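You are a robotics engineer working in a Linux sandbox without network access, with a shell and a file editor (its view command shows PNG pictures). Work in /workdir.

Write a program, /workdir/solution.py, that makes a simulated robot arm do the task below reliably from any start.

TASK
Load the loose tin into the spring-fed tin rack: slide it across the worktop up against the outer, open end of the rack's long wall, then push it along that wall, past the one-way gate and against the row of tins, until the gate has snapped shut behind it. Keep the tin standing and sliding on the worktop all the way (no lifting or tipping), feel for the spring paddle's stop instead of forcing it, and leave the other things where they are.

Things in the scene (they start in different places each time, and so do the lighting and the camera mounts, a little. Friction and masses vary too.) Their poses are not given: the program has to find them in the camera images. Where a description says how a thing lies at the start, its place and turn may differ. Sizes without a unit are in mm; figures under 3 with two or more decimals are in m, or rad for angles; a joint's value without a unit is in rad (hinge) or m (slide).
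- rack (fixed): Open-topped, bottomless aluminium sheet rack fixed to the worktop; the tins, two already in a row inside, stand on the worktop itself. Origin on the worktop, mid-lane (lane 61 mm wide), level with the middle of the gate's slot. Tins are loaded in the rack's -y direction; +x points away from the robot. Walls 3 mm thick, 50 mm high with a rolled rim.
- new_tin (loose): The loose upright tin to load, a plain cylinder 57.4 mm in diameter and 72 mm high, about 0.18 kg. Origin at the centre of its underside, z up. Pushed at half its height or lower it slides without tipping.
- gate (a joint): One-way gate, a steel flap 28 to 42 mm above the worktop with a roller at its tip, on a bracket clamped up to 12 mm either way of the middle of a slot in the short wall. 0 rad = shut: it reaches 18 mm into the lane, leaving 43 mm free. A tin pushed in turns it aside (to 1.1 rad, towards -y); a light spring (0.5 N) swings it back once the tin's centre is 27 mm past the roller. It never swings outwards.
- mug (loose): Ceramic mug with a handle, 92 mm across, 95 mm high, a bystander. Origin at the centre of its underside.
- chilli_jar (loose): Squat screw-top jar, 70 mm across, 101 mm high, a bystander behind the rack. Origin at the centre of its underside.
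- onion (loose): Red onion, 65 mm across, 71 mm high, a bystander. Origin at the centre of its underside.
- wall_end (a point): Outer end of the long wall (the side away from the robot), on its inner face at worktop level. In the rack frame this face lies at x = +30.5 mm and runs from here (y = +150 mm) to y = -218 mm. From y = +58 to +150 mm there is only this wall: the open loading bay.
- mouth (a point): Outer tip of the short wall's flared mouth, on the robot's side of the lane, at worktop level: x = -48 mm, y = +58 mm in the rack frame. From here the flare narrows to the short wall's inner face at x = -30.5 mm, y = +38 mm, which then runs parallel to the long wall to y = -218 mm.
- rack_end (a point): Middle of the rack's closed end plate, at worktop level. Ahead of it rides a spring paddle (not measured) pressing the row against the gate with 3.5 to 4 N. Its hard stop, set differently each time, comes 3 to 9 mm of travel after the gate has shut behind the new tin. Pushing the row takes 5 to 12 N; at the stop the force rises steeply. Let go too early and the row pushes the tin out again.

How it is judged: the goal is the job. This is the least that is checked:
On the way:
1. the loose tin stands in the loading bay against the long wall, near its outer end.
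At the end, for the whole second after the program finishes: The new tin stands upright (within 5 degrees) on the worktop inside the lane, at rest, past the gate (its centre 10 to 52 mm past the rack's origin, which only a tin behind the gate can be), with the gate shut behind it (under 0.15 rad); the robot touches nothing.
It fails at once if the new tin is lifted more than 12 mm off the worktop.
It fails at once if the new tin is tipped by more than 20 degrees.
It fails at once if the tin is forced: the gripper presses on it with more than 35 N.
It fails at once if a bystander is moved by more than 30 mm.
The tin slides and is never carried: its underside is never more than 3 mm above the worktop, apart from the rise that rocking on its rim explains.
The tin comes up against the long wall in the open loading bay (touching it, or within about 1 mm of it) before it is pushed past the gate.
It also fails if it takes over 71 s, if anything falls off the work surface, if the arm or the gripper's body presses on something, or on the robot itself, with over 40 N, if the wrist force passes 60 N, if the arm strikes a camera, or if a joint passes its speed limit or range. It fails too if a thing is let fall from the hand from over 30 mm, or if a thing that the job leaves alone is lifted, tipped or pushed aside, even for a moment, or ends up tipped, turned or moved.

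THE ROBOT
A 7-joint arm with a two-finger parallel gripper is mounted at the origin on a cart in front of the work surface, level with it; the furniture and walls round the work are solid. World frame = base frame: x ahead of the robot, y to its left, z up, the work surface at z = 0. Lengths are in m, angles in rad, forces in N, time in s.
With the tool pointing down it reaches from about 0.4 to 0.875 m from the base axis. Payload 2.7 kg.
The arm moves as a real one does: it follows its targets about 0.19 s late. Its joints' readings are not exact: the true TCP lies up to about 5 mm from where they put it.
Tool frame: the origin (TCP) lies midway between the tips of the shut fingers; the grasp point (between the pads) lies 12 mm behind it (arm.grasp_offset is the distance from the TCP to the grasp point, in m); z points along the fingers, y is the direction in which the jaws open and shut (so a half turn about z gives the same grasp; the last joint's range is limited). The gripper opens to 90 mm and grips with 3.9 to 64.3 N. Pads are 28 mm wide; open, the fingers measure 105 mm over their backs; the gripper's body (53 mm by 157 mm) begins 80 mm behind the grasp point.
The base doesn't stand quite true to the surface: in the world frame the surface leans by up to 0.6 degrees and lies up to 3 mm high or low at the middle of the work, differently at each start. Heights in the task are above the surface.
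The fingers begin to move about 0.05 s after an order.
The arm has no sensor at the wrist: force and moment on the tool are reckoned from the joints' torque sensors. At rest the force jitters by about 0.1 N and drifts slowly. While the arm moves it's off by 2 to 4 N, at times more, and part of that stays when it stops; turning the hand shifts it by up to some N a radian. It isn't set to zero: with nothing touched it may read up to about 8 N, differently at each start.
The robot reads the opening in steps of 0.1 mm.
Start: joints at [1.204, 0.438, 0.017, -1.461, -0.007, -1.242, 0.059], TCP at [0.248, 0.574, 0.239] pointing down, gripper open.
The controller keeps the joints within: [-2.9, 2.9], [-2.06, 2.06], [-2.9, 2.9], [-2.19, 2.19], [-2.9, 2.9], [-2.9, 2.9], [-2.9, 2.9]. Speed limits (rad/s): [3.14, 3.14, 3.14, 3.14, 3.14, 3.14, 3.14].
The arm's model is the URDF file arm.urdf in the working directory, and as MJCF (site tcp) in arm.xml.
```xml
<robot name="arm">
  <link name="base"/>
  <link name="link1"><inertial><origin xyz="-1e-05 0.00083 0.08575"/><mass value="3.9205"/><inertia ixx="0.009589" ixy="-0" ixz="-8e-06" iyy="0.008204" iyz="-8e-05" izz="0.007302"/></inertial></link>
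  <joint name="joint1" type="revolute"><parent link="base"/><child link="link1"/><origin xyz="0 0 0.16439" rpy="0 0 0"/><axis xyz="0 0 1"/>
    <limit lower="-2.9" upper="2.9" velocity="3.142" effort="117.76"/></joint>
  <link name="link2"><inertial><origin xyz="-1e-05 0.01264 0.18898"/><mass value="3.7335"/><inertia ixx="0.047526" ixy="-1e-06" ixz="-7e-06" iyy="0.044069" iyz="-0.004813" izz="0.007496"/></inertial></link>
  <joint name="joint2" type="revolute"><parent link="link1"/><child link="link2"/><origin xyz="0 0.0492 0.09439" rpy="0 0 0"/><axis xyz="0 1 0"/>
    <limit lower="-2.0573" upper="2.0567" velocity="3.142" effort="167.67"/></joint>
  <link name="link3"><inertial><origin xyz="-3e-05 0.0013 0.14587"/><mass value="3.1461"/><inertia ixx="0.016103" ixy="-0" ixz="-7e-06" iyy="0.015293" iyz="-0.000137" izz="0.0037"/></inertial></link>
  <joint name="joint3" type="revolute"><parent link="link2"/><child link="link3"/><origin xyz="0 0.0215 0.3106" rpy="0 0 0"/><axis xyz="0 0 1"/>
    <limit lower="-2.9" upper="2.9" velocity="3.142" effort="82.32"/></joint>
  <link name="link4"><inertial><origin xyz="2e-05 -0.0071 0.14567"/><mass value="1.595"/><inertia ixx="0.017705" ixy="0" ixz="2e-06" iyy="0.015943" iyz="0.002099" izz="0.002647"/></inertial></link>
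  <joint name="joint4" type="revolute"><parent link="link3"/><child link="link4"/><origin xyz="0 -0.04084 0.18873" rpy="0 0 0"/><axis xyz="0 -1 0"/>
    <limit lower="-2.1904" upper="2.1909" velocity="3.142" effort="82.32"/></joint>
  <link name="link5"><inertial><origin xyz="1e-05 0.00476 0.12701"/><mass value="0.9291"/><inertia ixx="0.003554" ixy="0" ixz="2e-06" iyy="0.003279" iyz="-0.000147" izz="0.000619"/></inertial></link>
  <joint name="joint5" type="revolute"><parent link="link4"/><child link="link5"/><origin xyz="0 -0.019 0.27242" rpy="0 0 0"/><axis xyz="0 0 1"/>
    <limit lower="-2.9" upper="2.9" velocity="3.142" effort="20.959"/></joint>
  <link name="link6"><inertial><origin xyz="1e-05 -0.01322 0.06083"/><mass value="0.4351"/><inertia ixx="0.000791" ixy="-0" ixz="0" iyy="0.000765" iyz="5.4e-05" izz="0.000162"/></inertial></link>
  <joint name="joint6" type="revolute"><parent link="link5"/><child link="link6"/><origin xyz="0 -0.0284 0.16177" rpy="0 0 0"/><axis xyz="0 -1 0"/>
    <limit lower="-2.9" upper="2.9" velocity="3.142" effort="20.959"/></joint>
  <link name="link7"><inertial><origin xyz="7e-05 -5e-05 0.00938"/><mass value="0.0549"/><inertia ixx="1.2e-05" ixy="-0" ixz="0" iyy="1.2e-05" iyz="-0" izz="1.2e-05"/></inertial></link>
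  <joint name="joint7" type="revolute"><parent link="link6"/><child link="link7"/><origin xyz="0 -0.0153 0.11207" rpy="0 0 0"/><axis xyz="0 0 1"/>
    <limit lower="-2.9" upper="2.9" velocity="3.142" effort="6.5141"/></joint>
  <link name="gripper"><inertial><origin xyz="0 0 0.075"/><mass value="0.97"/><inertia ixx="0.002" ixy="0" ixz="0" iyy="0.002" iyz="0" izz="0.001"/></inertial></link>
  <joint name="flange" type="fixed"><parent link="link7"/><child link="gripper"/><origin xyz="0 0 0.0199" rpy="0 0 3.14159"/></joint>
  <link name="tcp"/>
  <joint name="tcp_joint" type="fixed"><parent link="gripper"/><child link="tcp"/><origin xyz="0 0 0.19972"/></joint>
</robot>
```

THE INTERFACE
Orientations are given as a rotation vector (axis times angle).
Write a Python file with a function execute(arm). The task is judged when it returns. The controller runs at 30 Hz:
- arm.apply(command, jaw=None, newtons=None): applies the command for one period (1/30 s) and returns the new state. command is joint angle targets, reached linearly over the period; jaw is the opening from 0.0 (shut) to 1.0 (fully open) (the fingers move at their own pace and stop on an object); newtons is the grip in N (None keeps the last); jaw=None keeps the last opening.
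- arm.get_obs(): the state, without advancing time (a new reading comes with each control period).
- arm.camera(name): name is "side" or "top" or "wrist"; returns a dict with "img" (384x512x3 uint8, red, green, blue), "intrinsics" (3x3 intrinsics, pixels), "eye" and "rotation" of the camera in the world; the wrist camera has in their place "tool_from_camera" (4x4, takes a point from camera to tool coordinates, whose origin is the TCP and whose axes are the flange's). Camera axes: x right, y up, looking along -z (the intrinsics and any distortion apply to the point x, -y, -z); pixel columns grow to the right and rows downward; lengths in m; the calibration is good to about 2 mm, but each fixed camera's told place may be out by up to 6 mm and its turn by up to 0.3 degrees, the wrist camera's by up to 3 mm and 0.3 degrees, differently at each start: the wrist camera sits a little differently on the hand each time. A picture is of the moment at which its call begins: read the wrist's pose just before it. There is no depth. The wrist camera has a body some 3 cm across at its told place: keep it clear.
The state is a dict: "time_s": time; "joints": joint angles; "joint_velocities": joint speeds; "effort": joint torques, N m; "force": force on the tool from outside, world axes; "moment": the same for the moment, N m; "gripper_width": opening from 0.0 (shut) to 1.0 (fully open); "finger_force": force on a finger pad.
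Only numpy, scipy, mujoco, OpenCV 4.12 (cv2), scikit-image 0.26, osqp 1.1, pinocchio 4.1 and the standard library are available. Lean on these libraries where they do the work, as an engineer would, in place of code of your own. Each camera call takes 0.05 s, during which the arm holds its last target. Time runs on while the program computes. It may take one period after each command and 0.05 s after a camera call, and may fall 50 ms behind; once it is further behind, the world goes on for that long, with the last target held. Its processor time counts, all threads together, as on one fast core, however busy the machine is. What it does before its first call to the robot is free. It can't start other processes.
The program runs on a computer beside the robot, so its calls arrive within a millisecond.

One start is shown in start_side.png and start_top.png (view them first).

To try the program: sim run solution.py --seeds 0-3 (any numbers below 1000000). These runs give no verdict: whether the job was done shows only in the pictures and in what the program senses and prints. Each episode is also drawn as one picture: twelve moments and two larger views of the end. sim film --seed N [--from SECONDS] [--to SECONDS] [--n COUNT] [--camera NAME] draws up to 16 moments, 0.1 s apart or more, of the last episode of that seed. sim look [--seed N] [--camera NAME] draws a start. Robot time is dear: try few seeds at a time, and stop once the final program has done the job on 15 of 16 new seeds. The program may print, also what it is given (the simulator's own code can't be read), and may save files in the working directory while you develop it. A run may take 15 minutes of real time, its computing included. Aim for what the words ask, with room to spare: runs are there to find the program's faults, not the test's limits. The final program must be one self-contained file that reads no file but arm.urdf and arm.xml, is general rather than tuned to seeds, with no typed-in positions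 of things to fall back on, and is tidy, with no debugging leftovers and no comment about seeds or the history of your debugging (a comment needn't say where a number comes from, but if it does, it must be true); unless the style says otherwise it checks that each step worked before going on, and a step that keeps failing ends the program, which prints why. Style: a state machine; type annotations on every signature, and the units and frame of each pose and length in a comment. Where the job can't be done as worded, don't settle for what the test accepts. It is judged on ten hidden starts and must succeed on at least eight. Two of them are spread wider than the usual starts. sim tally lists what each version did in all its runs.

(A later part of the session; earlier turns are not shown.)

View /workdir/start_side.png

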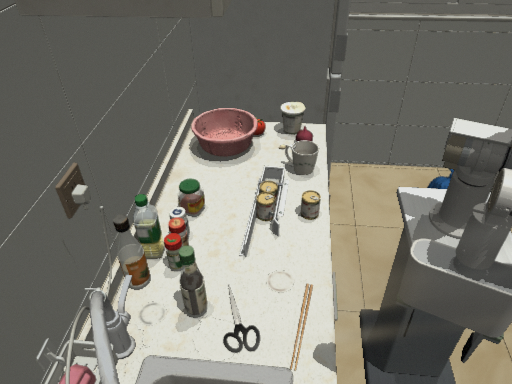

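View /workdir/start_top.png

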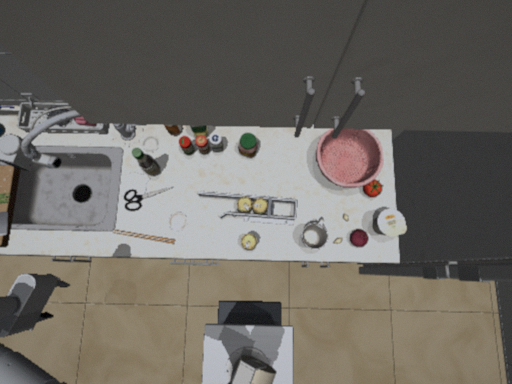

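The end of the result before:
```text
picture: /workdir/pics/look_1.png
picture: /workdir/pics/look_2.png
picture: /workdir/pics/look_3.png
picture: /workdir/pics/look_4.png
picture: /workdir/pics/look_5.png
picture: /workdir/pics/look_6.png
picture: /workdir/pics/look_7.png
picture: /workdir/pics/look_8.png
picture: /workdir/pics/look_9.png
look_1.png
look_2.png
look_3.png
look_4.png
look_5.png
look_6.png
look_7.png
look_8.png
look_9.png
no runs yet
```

```bash
cd /workdir; python3 -c "
import cv2,numpy as np
ims=[cv2.imread(f'pics/look_{i}.png') for i in range(1,10)]
print([i.shape for i in ims])
s=ims[0].shape[1]/512
c=[cv2.resize(i[int(110*s):int(280*s),int(140*s):int(400*s)],(650,425),interpolation=cv2.INTER_CUBIC) for i in ims[:8]]+[cv2.resize(ims[8],(650,425))]
cv2.imwrite('m.png',np.vstack([np.hstack(c[i:i+3]) for i in (0,3,6)]))
"
```

View /workdir/m.png

```text
[(384, 512, 3), (384, 512, 3), (384, 512, 3), (384, 512, 3), (384, 512, 3), (384, 512, 3), (384, 512, 3), (384, 512, 3), (384, 512, 3)]
```

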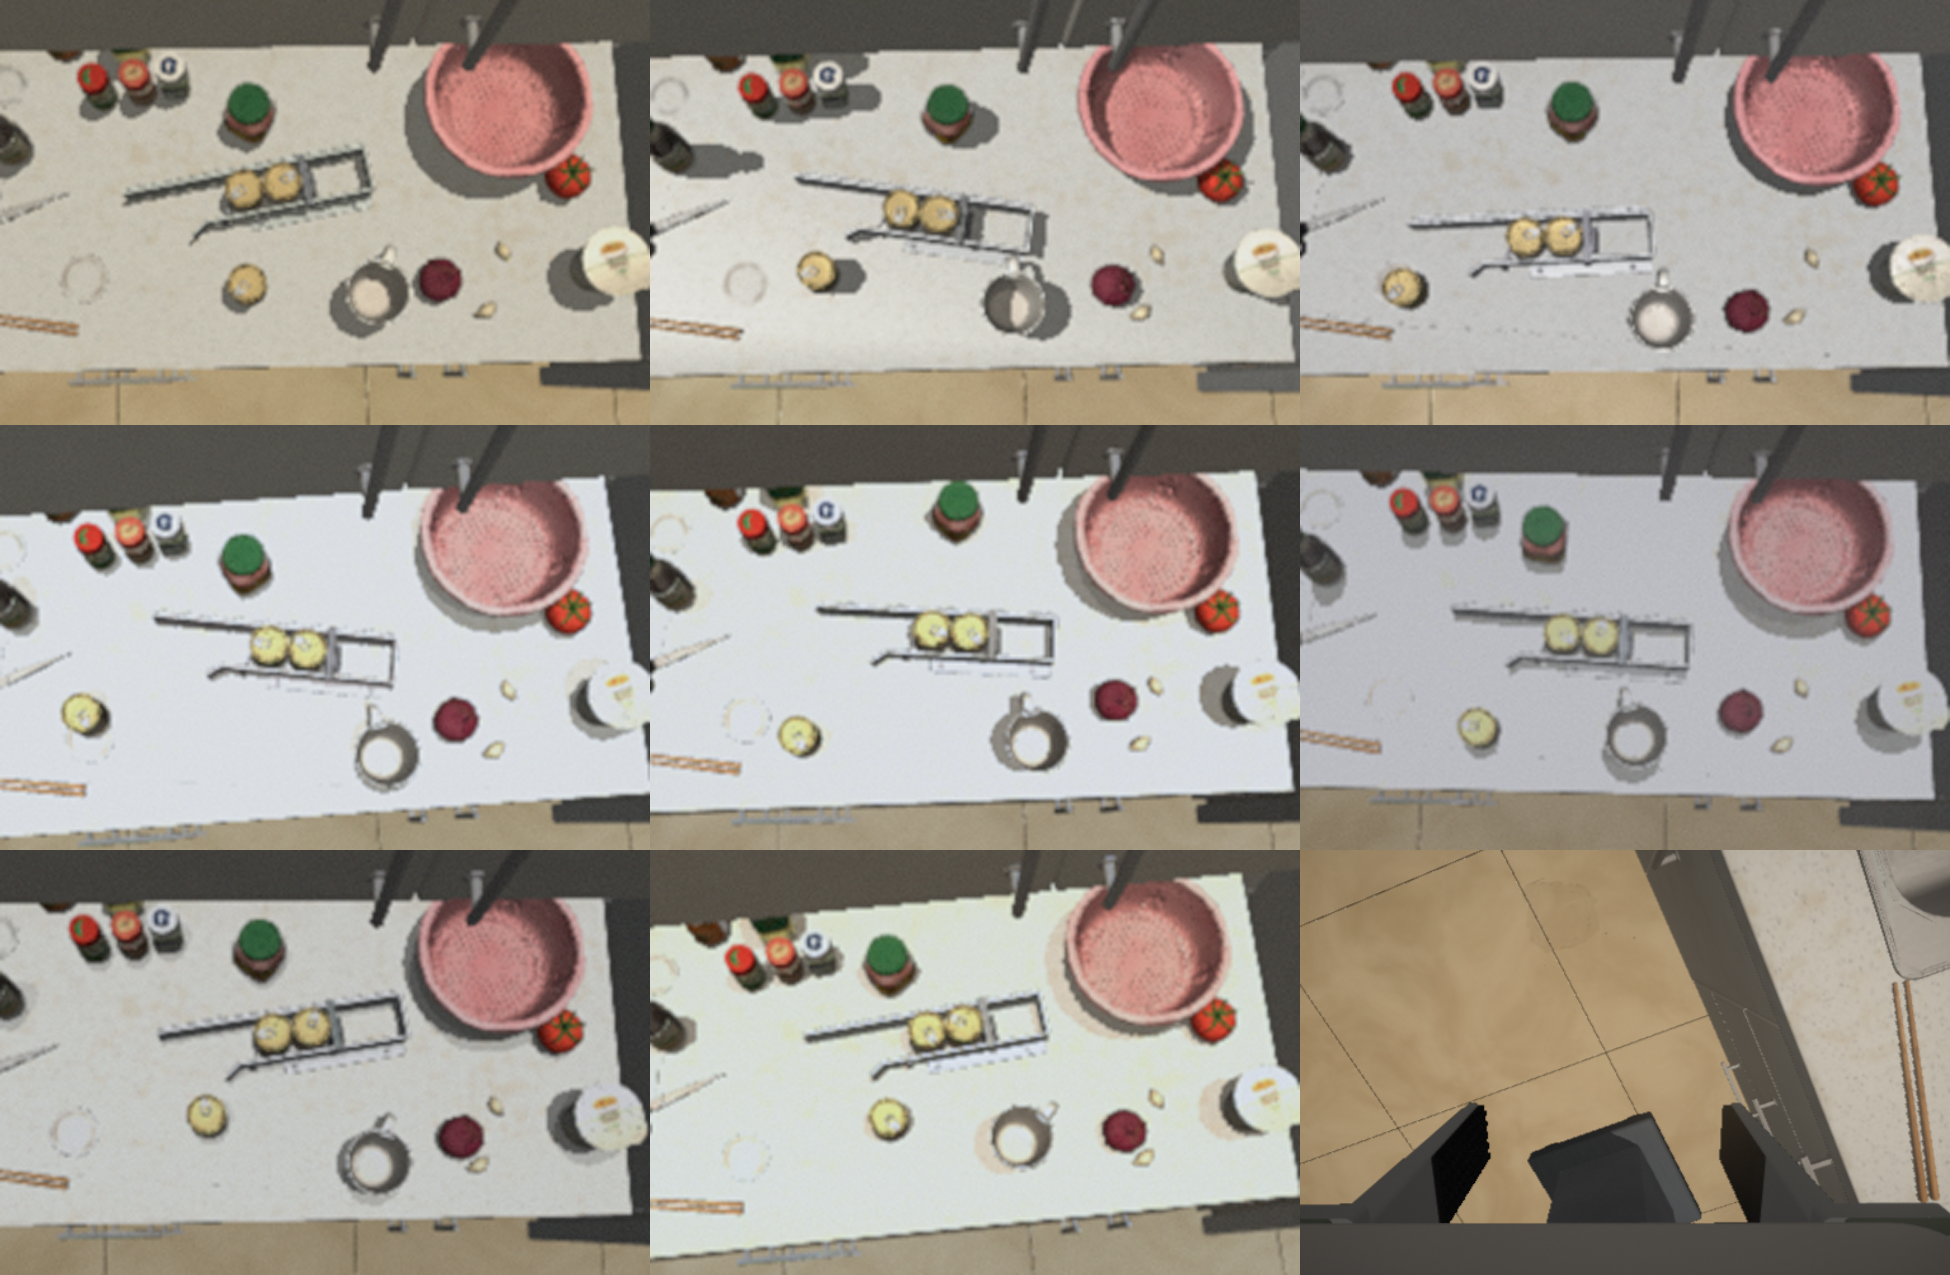

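```bash
cd /workdir; mkdir -p dev data; cat > dev/p0.py <<'E'
import numpy as np, pickle, time
def execute(arm):
    np.set_printoptions(precision=4,suppress=True)
    o=arm.get_obs(); print(o); print([a for a in dir(arm) if not a.startswith('_')], arm.grasp_offset)
    d={'obs':o}
    for n in ('top','side','wrist'):
        c=arm.camera(n); d[n]=c
        print(n,{k:v for k,v in c.items() if k!='img'})
    pickle.dump(d,open('data/p0_%d.pkl'%(int(d['top']['img'].sum())),'wb'))
E
sim run dev/p0.py --seeds 0-1; ls data pics
```

```text
seed 0: ran (1.45 s)
  peaks (forces smoothed over 0.04 s; joint_speed as a share of its limit): {'wrist_N': 0.02, 'joint_speed': 0.0}
  printed:
    {'time_s': 0.0, 'joints': array([ 1.2041,  0.4393,  0.0166, -1.4622, -0.0073, -1.2418,  0.0585]), 'joint_velocities': array([-0.0029, -0.0011, -0.0023, -0.0002,  0.0012,  0.0045,  0.0005]), 'effort': array([  0.854 , -30.8641,  -0.504 ,  15.4316,  -0.1539,  -0.7761,
            -0.1226]), 'force': array([ 2.1853,  1.9286, -3.0855]), 'moment': array([ 0.2382, -0.4925, -0.1405]), 'finger_force': 0.0, 'gripper_width': 0.9993750000000001}
    ['MotionError', 'apply', 'camera', 'get_obs', 'grasp_offset'] 0.0115
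    top {'intrinsics': array([[347.3207,   0.    , 252.1172],
           [  0.    , 347.3207, 194.0465],
           [  0.    ,   0.    ,   1.    ]]), 'eye': array([ 0.3707, -0.0032,  1.3255]), 'rotation': array([ 0.1665, -0.1602, -1.5695])}
    side {'intrinsics': array([[414.7976,   0.    , 255.304 ],
           [  0.    , 414.7976, 193.6944],
           [  0.    ,   0.    ,   1.    ]]), 'eye': array([0.4687, 0.9872, 0.8836]), 'rotation': array([ 0.1056, -1.2861, -2.7287])}
    wrist {'intrinsics': array([[394.4442,   0.    , 254.7349],
           [  0.    , 394.4442, 192.7971],
           [  0.    ,   0.    ,   1.    ]]), 'tool_from_camera': array([[-0.0004,  0.9649,  0.2626,  0.0788],
           [ 1.    ,  0.0004, -0.0001,  0.0055],
           [-0.0002,  0.2626, -0.9649, -0.1776],
           [ 0.    ,  0.    ,  0.    ,  1.    ]])}
seed 1: ran (1.45 s)
  peaks (forces smoothed over 0.04 s; joint_speed as a share of its limit): {'wrist_N': 0.02, 'joint_speed': 0.0}
  printed:
    {'time_s': 0.0, 'joints': array([ 1.2041,  0.4393,  0.0166, -1.4623, -0.0073, -1.2418,  0.0585]), 'joint_velocities': array([-0.0025,  0.    ,  0.003 ,  0.0021,  0.0018,  0.003 ,  0.0013]), 'effort': array([  0.5683, -28.6832,  -0.279 ,  16.7494,  -0.5788,   0.5825,
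            -0.1491]), 'force': array([-0.3404, -3.4581, -0.8393]), 'moment': array([-0.14  ,  0.0422, -0.1588]), 'finger_force': 0.0, 'gripper_width': 0.9993750000000001}
    ['MotionError', 'apply', 'camera', 'get_obs', 'grasp_offset'] 0.0115
    top {'intrinsics': array([[347.3207,   0.    , 252.1172],
           [  0.    , 347.3207, 194.0465],
           [  0.    ,   0.    ,   1.    ]]), 'eye': array([ 0.3812, -0.0058,  1.3202]), 'rotation': array([ 0.1336, -0.1425, -1.585 ])}
    side {'intrinsics': array([[414.7976,   0.    , 255.304 ],
           [  0.    , 414.7976, 193.6944],
           [  0.    ,   0.    ,   1.    ]]), 'eye': array([0.4936, 0.9976, 0.899 ]), 'rotation': array([ 0.0757, -1.2794, -2.744 ])}
    wrist {'intrinsics': array([[394.4442,   0.    , 254.7349],
           [  0.    , 394.4442, 192.7971],
           [  0.    ,   0.    ,   1.    ]]), 'tool_from_camera': array([[-0.0004,  0.9649,  0.2626,  0.0788],
           [ 1.    ,  0.0004, -0.0001,  0.0055],
           [-0.0002,  0.2626, -0.9649, -0.1776],
           [ 0.    ,  0.    ,  0.    ,  1.    ]])}
2 run
data:
p0_68311528.pkl
p0_70622304.pkl

pics:
look_1.png
look_2.png
look_3.png
look_4.png
look_5.png
look_6.png
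look_7.png
look_8.png
look_9.png
```

```bash
cd /workdir; cat > dev/kin.py <<'E'
import numpy as np, mujoco, pickle, cv2
from scipy.spatial.transform import Rotation as Rot
M=mujoco.MjModel.from_xml_path('arm.xml'); D=mujoco.MjData(M)
Q0=np.array([1.204, 0.438, 0.017, -1.461, -0.007, -1.242, 0.059])
def fk(q):
    D.qpos[:]=q; mujoco.mj_kinematics(M,D); return D.site_xpos[0].copy(), D.site_xmat[0].reshape(3,3).copy()
def ik(p,R,q,n=100):
    q=q.copy();J=np.zeros((6,7))
    for i in range(n):
        a,B=fk(q); mujoco.mj_comPos(M,D); mujoco.mj_jacSite(M,D,J[:3],J[3:],0)
        e=np.r_[p-a,Rot.from_matrix(R@B.T).as_rotvec()]
        if np.abs(e).max()<1e-6: break
        J[:,2]=0
        dq=J.T@np.linalg.solve(J@J.T+1e-5*np.eye(6),e); q+=dq*min(1,0.3/np.abs(dq).max())
    return q
def down(yaw):
    return Rot.from_euler('z',yaw).as_matrix()@np.diag([1.,-1,-1])
def ray(c,u,v):
    K=c['intrinsics']; return Rot.from_rotvec(c['rotation']).apply([(u-K[0,2])/K[0,0],-(v-K[1,2])/K[1,1],-1])
def onz(c,u,v,z):
    d=ray(c,u,v); return c['eye']+d*(z-c['eye'][2])/d[2]
E
python3 -c "
exec(open('dev/kin.py').read())
import glob
np.set_printoptions(precision=3,suppress=True)
print(fk(Q0))
for f in glob.glob('data/p0*'):
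    d=pickle.load(open(f,'rb'))
    if abs(d['top']['eye'][0]-.3707)<1e-3: break
t,s=d['top'],d['side']
for n,u,v,z in [('tin',249,242,.072),('t1',244,204,.072),('t2',260,206,.072),('edge',249,259,0),('chop',175,241,0),('sciss',173,187,0),('soy',152,169,0),('spice',187,149,0),('spice',217,147,0),('jar',248,141,.1)]: print(n,onz(t,u,v,z))
for z in (.4,.5,.55,.6,.65,.7): print(z,onz(t,250,125,z),onz(s,210,15,z),onz(t,298,137,z))
for y in (0,np.pi/2,-np.pi/2,3): print(ik(np.array([.52,.05,.15]),down(y),Q0))
cv2.imwrite('m.png',cv2.resize(s['img'][...,::-1],None,fx=3,fy=3,interpolation=cv2.INTER_CUBIC))
"
```

View /workdir/m.png

```text
(array([0.248, 0.574, 0.239]), array([[ 0.397,  0.918, -0.   ],
       [ 0.918, -0.397,  0.001],
       [ 0.001, -0.001, -1.   ]]))
tin [0.46  0.013 0.072]
t1 [0.598 0.031 0.072]
t2 [ 0.59  -0.027  0.072]
edge [0.401 0.014 0.   ]
chop [0.47  0.295 0.   ]
sciss [0.68  0.312 0.   ]
soy [0.754 0.398 0.   ]
spice [0.837 0.262 0.   ]
spice [0.844 0.142 0.   ]
jar [0.831 0.016 0.1  ]
0.4 [0.767 0.005 0.4  ] [ 0.882 -0.644  0.4  ] [ 0.73 -0.13  0.4 ]
0.5 [0.724 0.004 0.5  ] [ 0.797 -0.307  0.5  ] [ 0.691 -0.116  0.5  ]
0.55 [0.702 0.004 0.55 ] [ 0.754 -0.138  0.55 ] [ 0.671 -0.109  0.55 ]
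0.6 [0.681 0.003 0.6  ] [0.711 0.031 0.6  ] [ 0.652 -0.103  0.6  ]
0.65 [0.66  0.003 0.65 ] [0.668 0.199 0.65 ] [ 0.633 -0.096  0.65 ]
0.7 [0.638 0.003 0.7  ] [0.626 0.368 0.7  ] [ 0.613 -0.089  0.7  ]
[ 0.145  0.334  0.017 -1.846 -0.007 -0.962  0.165]
[ 0.145  0.334  0.017 -1.846 -0.007 -0.962 -1.406]
[ 0.145  0.334  0.017 -1.846 -0.007 -0.962  1.736]
[ 0.145  0.334  0.017 -1.846 -0.007 -0.962 -2.835]
```

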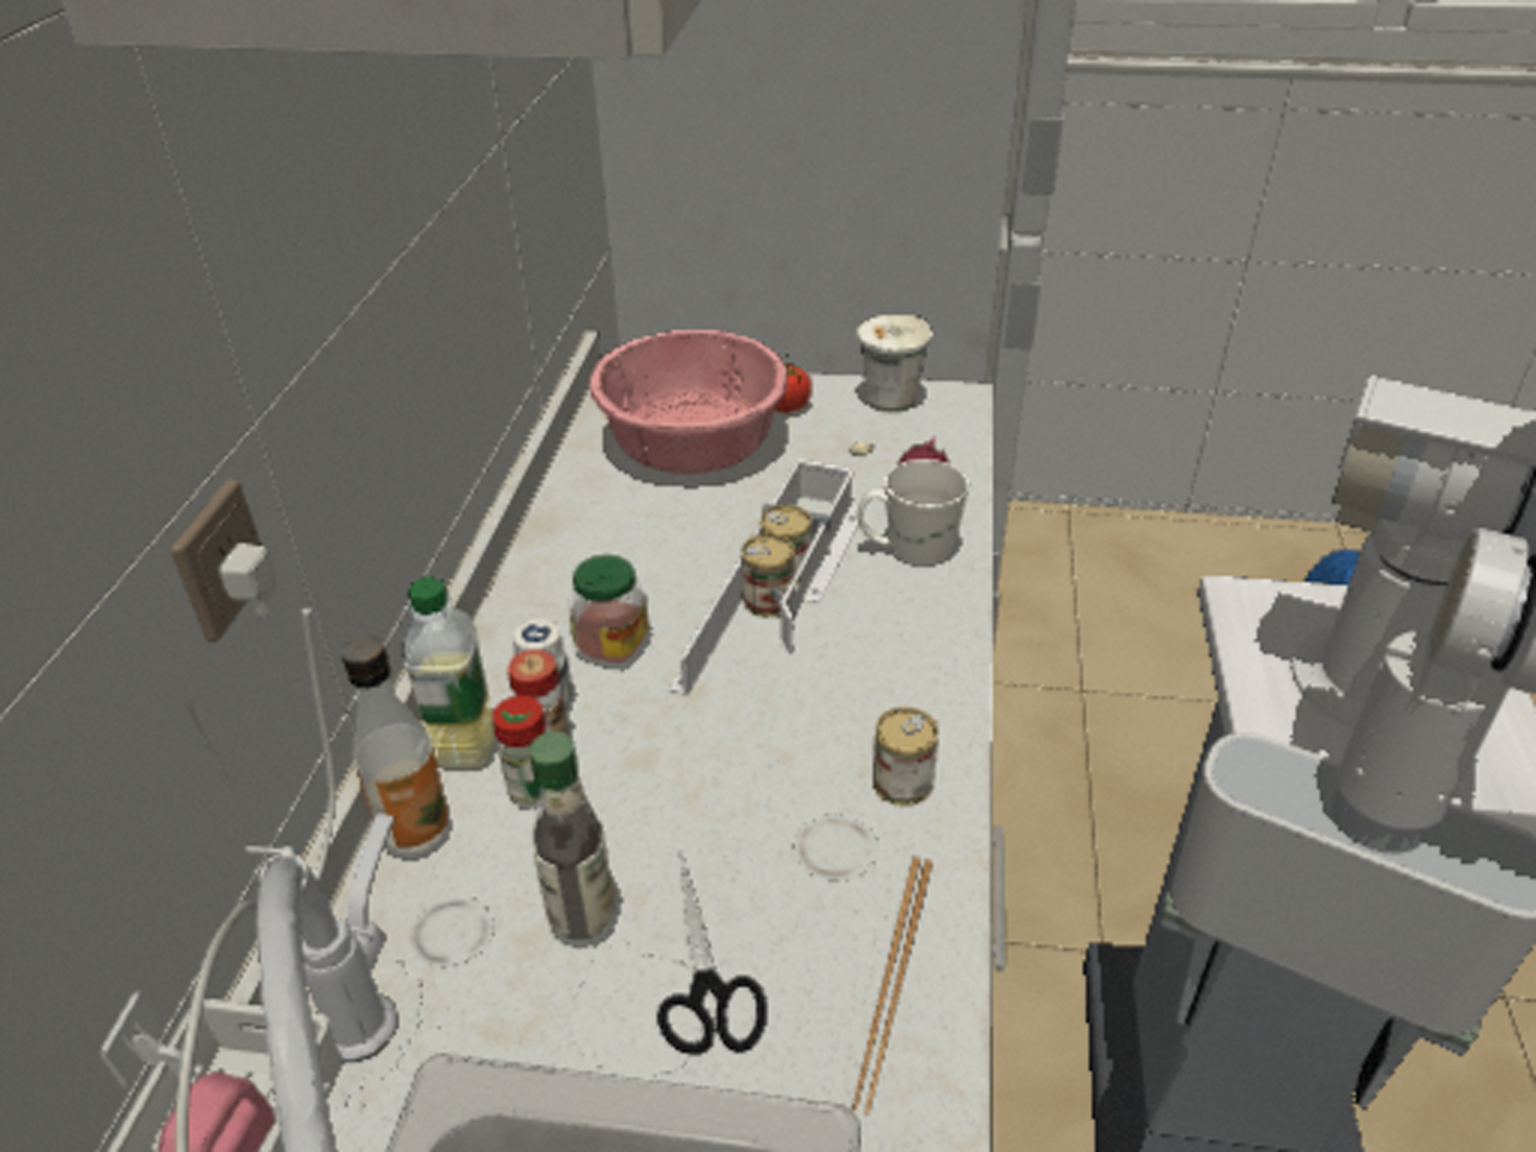

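```bash
cd /workdir; cat dev/kin.py > dev/p1.py; cat >> dev/p1.py <<'E'
def execute(arm):
    d={'shots':[]}
    for n in ('top','side'): d[n]=arm.camera(n)
    q=[Q0.copy()]
    def go(p,R,T,jaw):
        q1=ik(np.array(p),R,q[0]); n=int(T*30)
        for i in range(n):
            s=(i+1)/n; s=s**3*(10-15*s+6*s*s); arm.apply(q[0]+(q1-q[0])*s,jaw)
        q[0]=q1
        for i in range(20): arm.apply(q1)
        o=arm.get_obs(); d['shots'].append((o,q1,arm.camera('wrist'),arm.camera('side')))
        print(np.round(1000*(fk(o['joints'])[0]-p),1),np.round(o['force'],1))
    t=Rot.from_euler('x',0.7).as_matrix()
    go([.48,.6,.45],t@down(np.pi/2)@np.eye(3),3,1.)
    go([.48,.6,.45],t@down(np.pi/2),1,0.)
    go([.48,.6,.45],t@down(0),2,0.)
    go([.48,.6,.45],t@down(-np.pi/2),2,0.)
    go([.48,.6,.45],t@down(-np.pi/2),1,1.)
    go([.52,.08,.16],down(0),3,1.)
    go([.56,.05,.16],down(np.pi/2),2,1.)
    go([.56,.05,.16],down(-np.pi/2),3,1.)
    go([.58,.02,.12],down(np.pi/2),3,1.)
    pickle.dump(d,open('data/p1.pkl','wb'))
E
sim run dev/p1.py --seeds 1; python3 -c "
import pickle,cv2,numpy as np
d=pickle.load(open('data/p1.pkl','rb'));S=d['shots']
a=[s[3]['img'] for s in S[:5]]+[S[1][2]['img']]
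cv2.imwrite('m.png',cv2.resize(np.vstack([np.hstack(a[:3]),np.hstack(a[3:])])[...,::-1],None,fx=1.3,fy=1.3,interpolation=cv2.INTER_CUBIC))
a=[s[2]['img'] for s in S[5:]]
cv2.imwrite('m2.png',cv2.resize(np.vstack([np.hstack(a[:2]),np.hstack(a[2:])])[...,::-1],None,fx=1.9,fy=1.9,interpolation=cv2.INTER_CUBIC))
"
```

View /workdir/m.png

View /workdir/m2.png

```text
seed 1: ran (28.3 s)
  peaks (forces smoothed over 0.04 s; joint_speed as a share of its limit): {'wrist_N': 0.6, 'joint_speed': 0.6}
  printed:
    [ 0.2 -0.2 -0. ] [ 1.  -1.1 -4. ]
    [ 0.2 -0.2 -0. ] [ 0.9 -1.  -3.8]
    [-0.4  0.4  0. ] [-4.  -4.5 -3.3]
    [-0.4  0.4  0. ] [-5.5  1.6  0. ]
    [ 0.3 -0.3 -0. ] [-6.4  1.3  0.7]
    [ 0.1 -0.3  0.1] [-7.  -3.3  0.2]
    [-0.  -0.4 -0.1] [ 2.5 -3.3 -0.7]
    [ 0.   0.5 -0. ] [-0.1  5.9 -0.1]
    [ 0.1  0.4 -0. ] [ 2.1 -1.3 -1.4]
seed 1 drawn, picture: /workdir/pics/film_3_1.png
1 run
```

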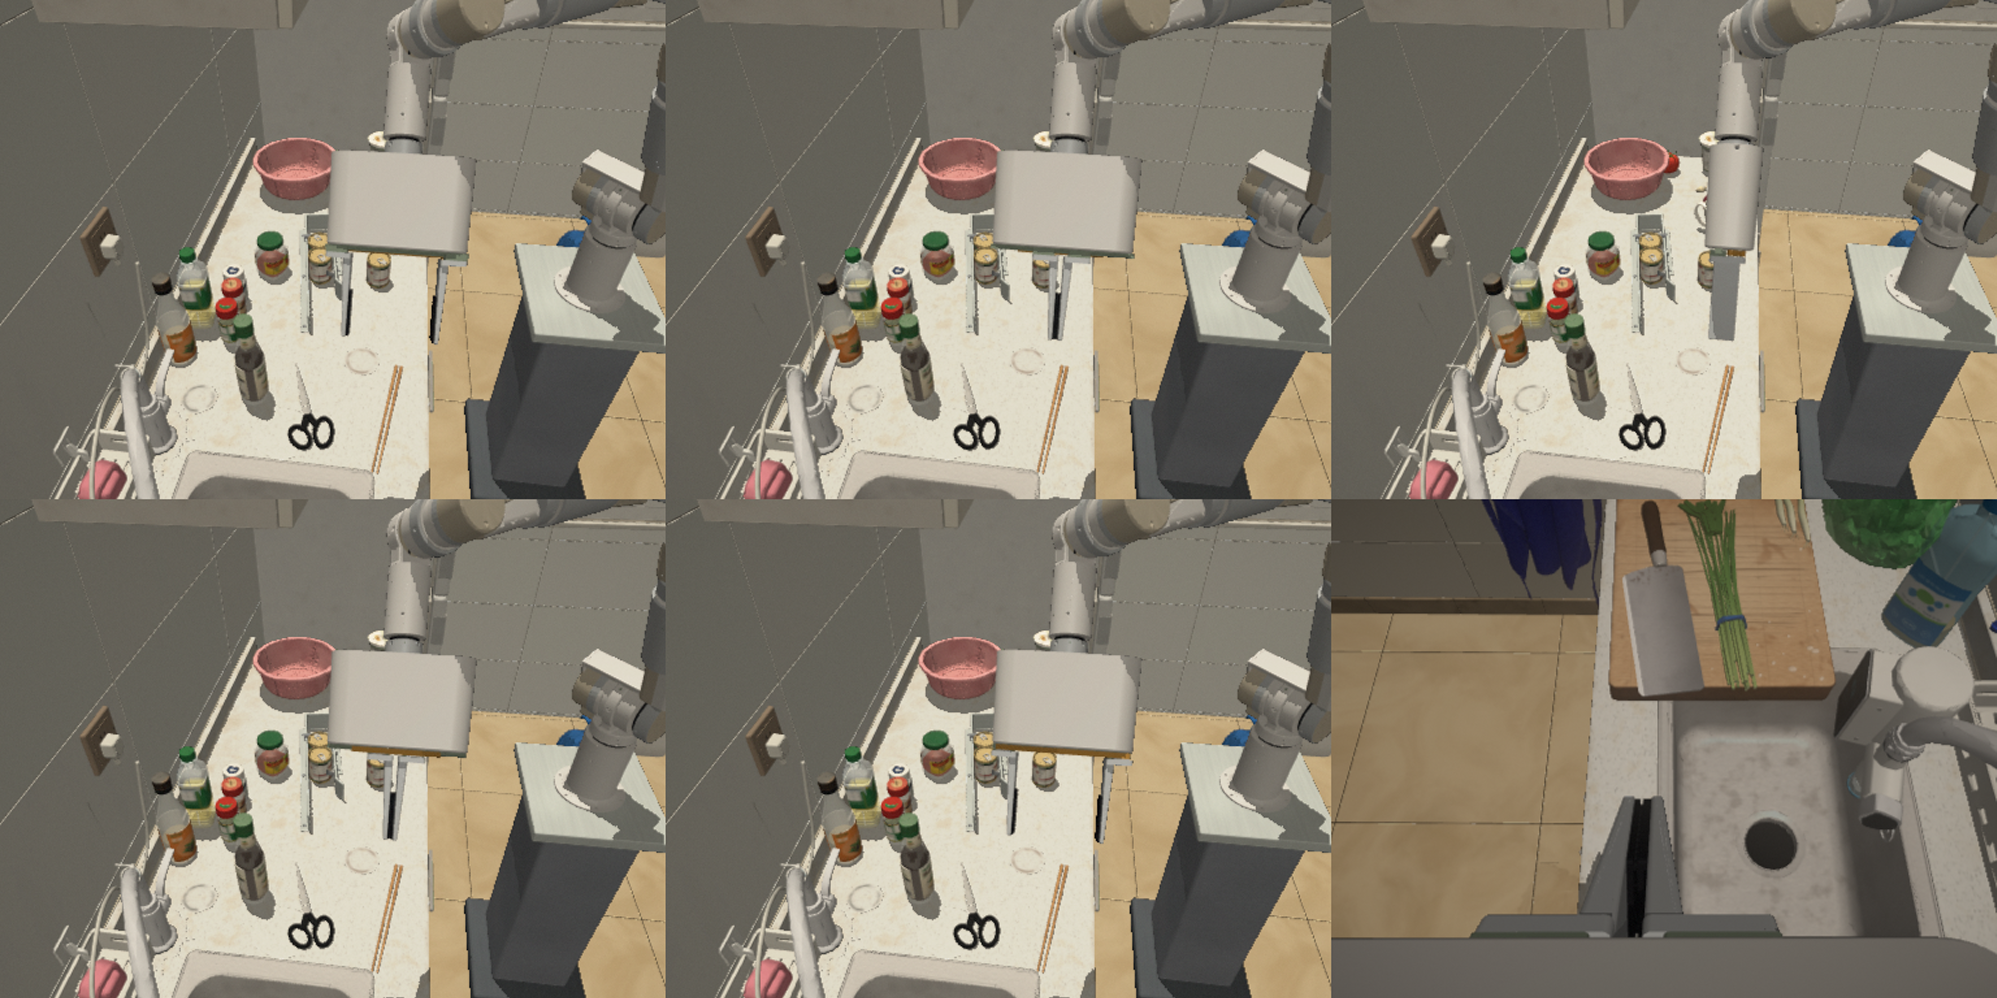

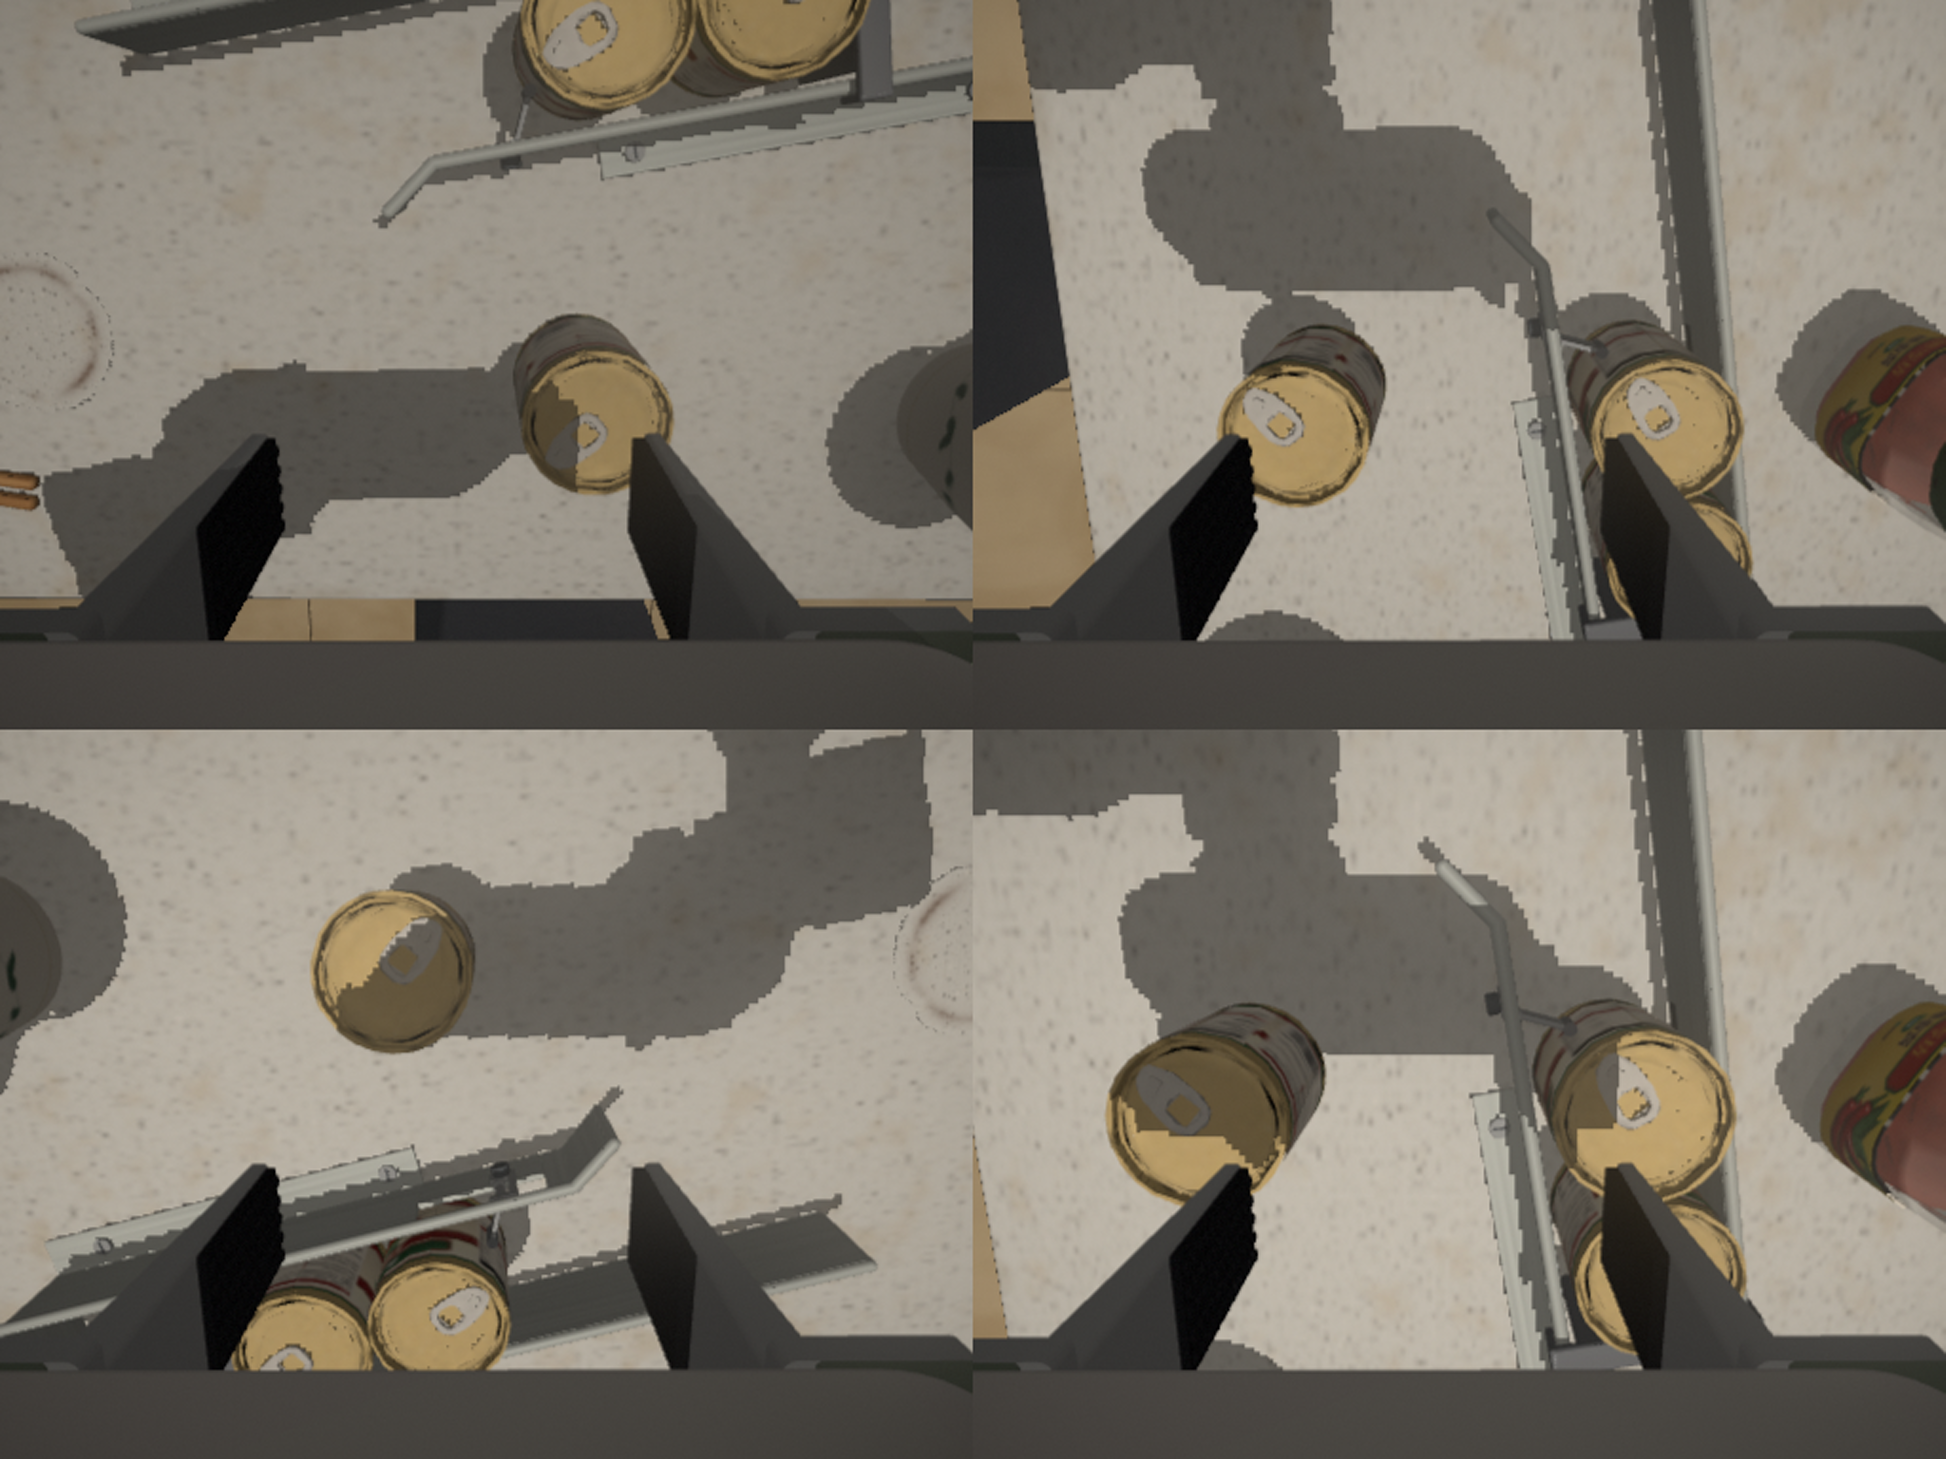

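```bash
cd /workdir; mkdir -p data/top; for i in 1 2 3 4 5 6 7 8; do cp pics/look_$i.png data/top/$i.png; done; cp start_top.png data/top/999.png
for s in $(seq 9 48); do f=$(sim look --seed $s --camera top | awk '{print $2}'); cp $f data/top/$s.png; done
cat > dev/reg.py <<'E'
exec(open('dev/kin.py').read())
import glob,os
ref=pickle.load(open('data/p1.pkl','rb'))['top']; K=ref['intrinsics']
sift=cv2.SIFT_create(contrastThreshold=0.015)
def feat(im):
    g=cv2.resize(cv2.cvtColor(im,cv2.COLOR_RGB2GRAY),None,fx=2,fy=2); k,d=sift.detectAndCompute(g,None); return (np.array([p.pt for p in k])+.5)/2-.5,d
p0,d0=feat(ref['img']); W=np.array([onz(ref,*p,0.02) for p in p0]); ok=(W[:,0]>.36)&(W[:,0]<.9); W=W[ok];d0=d0[ok]
out={}
for f in glob.glob('data/top/*.png'):
    im=cv2.imread(f)[...,::-1].copy(); p,d=feat(im)
    m=[a for a,b in cv2.BFMatcher().knnMatch(d0,d,k=2) if a.distance<.8*b.distance]
    A=W[[a.queryIdx for a in m]];B=p[[a.trainIdx for a in m]]
    from scipy.optimize import least_squares
    def res(x):
        c=Rot.from_rotvec(x[:3]).inv().apply(A-x[3:])*[1,-1,-1]; u=c@K.T; return np.r_[(u[:,:2]/u[:,2:]-B).ravel(),(x[3:]-ref['eye'])/.03]
    x=np.r_[ref['rotation'],ref['eye']]
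    for s in (10,3,1): x=least_squares(res,x,loss='cauchy',f_scale=s).x
    out[int(os.path.basename(f)[:-4])]=dict(img=im,intrinsics=K,eye=x[3:],rotation=x[:3])
pickle.dump(out,open('data/tops.pkl','wb'))
T=[]
for s in sorted(out):
    c=out[s]; X,Y=np.meshgrid(np.arange(.85,.35,-.0025),np.arange(.42,-.3,-.0025),indexing='ij')
    P=np.stack([X,Y,0*X+.072],-1).reshape(-1,3); u=(Rot.from_rotvec(c['rotation']).inv().apply(P-c['eye'])*[1,-1,-1])@K.T; u=(u[:,:2]/u[:,2:]).reshape(*X.shape,2).astype('f4')
    t=cv2.remap(c['img'],u,None,cv2.INTER_LINEAR); cv2.putText(t,str(s),(5,15),0,.5,(0,0,255),2); t[160]=(0,0,255);T.append(t)
cv2.imwrite('m.png',np.vstack([np.hstack(T[i:i+7]) for i in range(0,49,7)])[...,::-1])
E
python3 dev/reg.py
```

View /workdir/m.png

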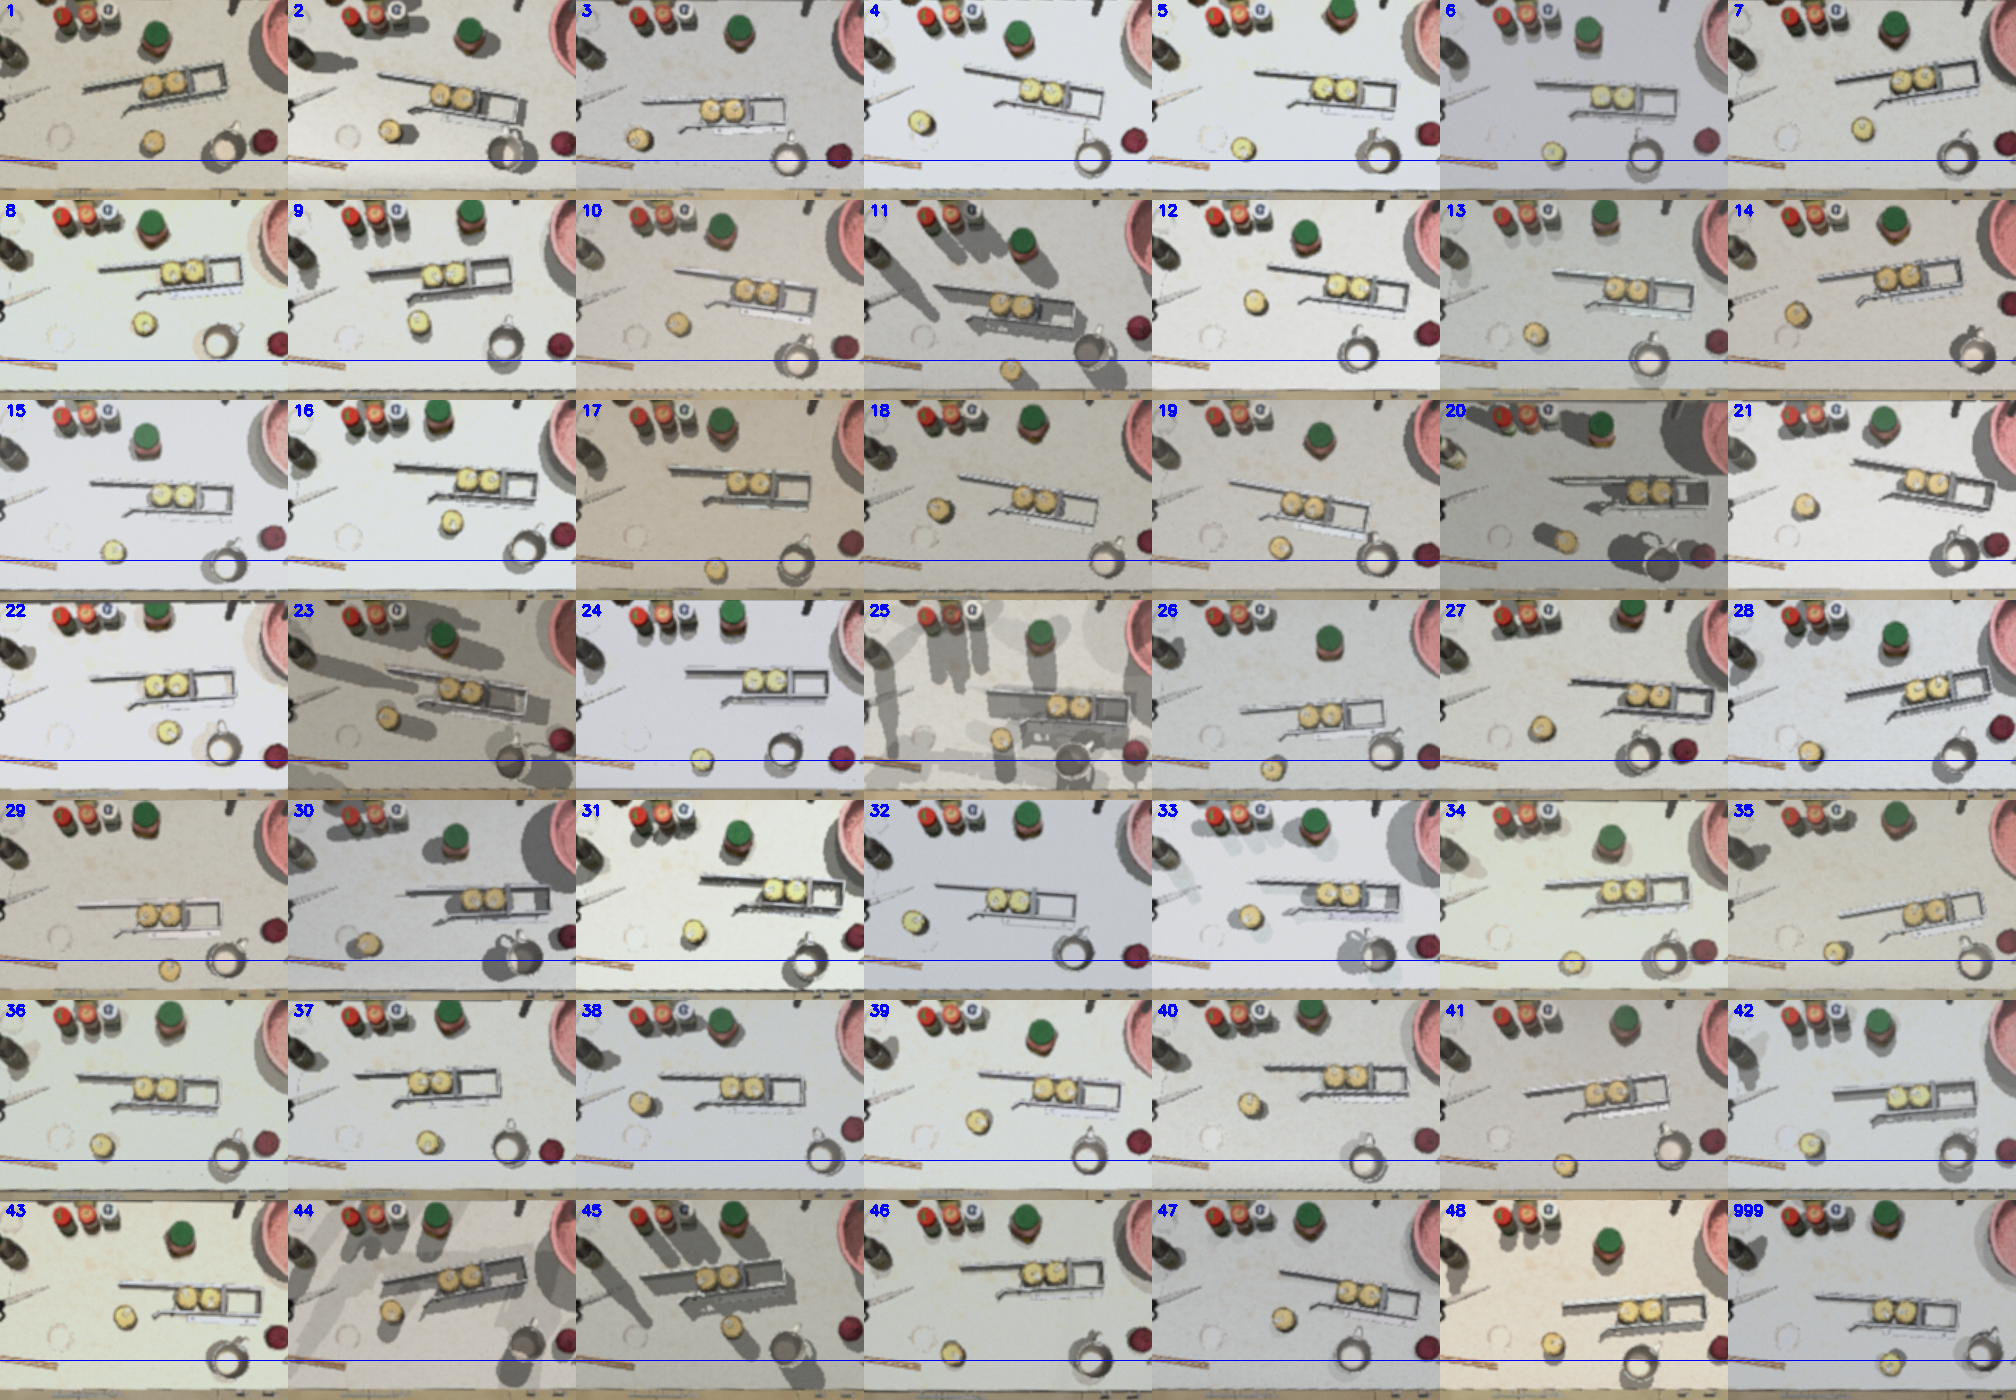

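```bash
cd /workdir; python3 -c "
exec(open('dev/kin.py').read())
np.set_printoptions(precision=3,suppress=True)
for z in (.028,.1):
  for x in (.39,.40,.41,.42,.43,.44): print(z,x,ik(np.array([x,0,z]),down(0),Q0))
d=pickle.load(open('data/p1.pkl','rb'));t,s=d['top'],d['side']
cv2.imwrite('m.png',np.hstack([cv2.resize(s['img'][:128,150:278,::-1],None,fx=6,fy=6),cv2.resize(t['img'][50:178,230:358,::-1],None,fx=6,fy=6)]))
for z in (.5,.55,.6,.65,.7): print(z,onz(t,250,128,z),onz(s,165,22,z),onz(t,290,138,z))
"
```

View /workdir/m.png

```text
0.028 0.39 [ 0.07   0.33   0.017 -2.266 -0.011 -0.546  0.095]
0.028 0.4 [ 0.068  0.343  0.017 -2.243 -0.011 -0.555  0.093]
0.028 0.41 [ 0.066  0.357  0.017 -2.219 -0.011 -0.566  0.091]
0.028 0.42 [ 0.064  0.37   0.017 -2.195 -0.011 -0.576  0.089]
0.028 0.43 [ 0.062  0.384  0.017 -2.172 -0.012 -0.586  0.088]
0.028 0.44 [ 0.061  0.397  0.017 -2.148 -0.012 -0.597  0.086]
0.1 0.39 [ 0.069  0.184  0.017 -2.208 -0.005 -0.75   0.089]
0.1 0.4 [ 0.067  0.201  0.017 -2.185 -0.005 -0.755  0.087]
0.1 0.41 [ 0.065  0.218  0.017 -2.163 -0.005 -0.761  0.086]
0.1 0.42 [ 0.063  0.234  0.017 -2.14  -0.006 -0.767  0.084]
0.1 0.43 [ 0.062  0.251  0.017 -2.117 -0.006 -0.774  0.082]
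0.1 0.44 [ 0.06   0.267  0.017 -2.094 -0.006 -0.781  0.081]
0.5 [ 0.693 -0.01   0.5  ] [ 0.912 -0.221  0.5  ] [ 0.665 -0.108  0.5  ]
0.55 [ 0.674 -0.009  0.55 ] [ 0.86  -0.069  0.55 ] [ 0.648 -0.102  0.55 ]
0.6 [ 0.655 -0.009  0.6  ] [0.807 0.084 0.6  ] [ 0.631 -0.096  0.6  ]
0.65 [ 0.636 -0.009  0.65 ] [0.755 0.237 0.65 ] [ 0.613 -0.089  0.65 ]
0.7 [ 0.617 -0.009  0.7  ] [0.702 0.39  0.7  ] [ 0.596 -0.083  0.7  ]
```

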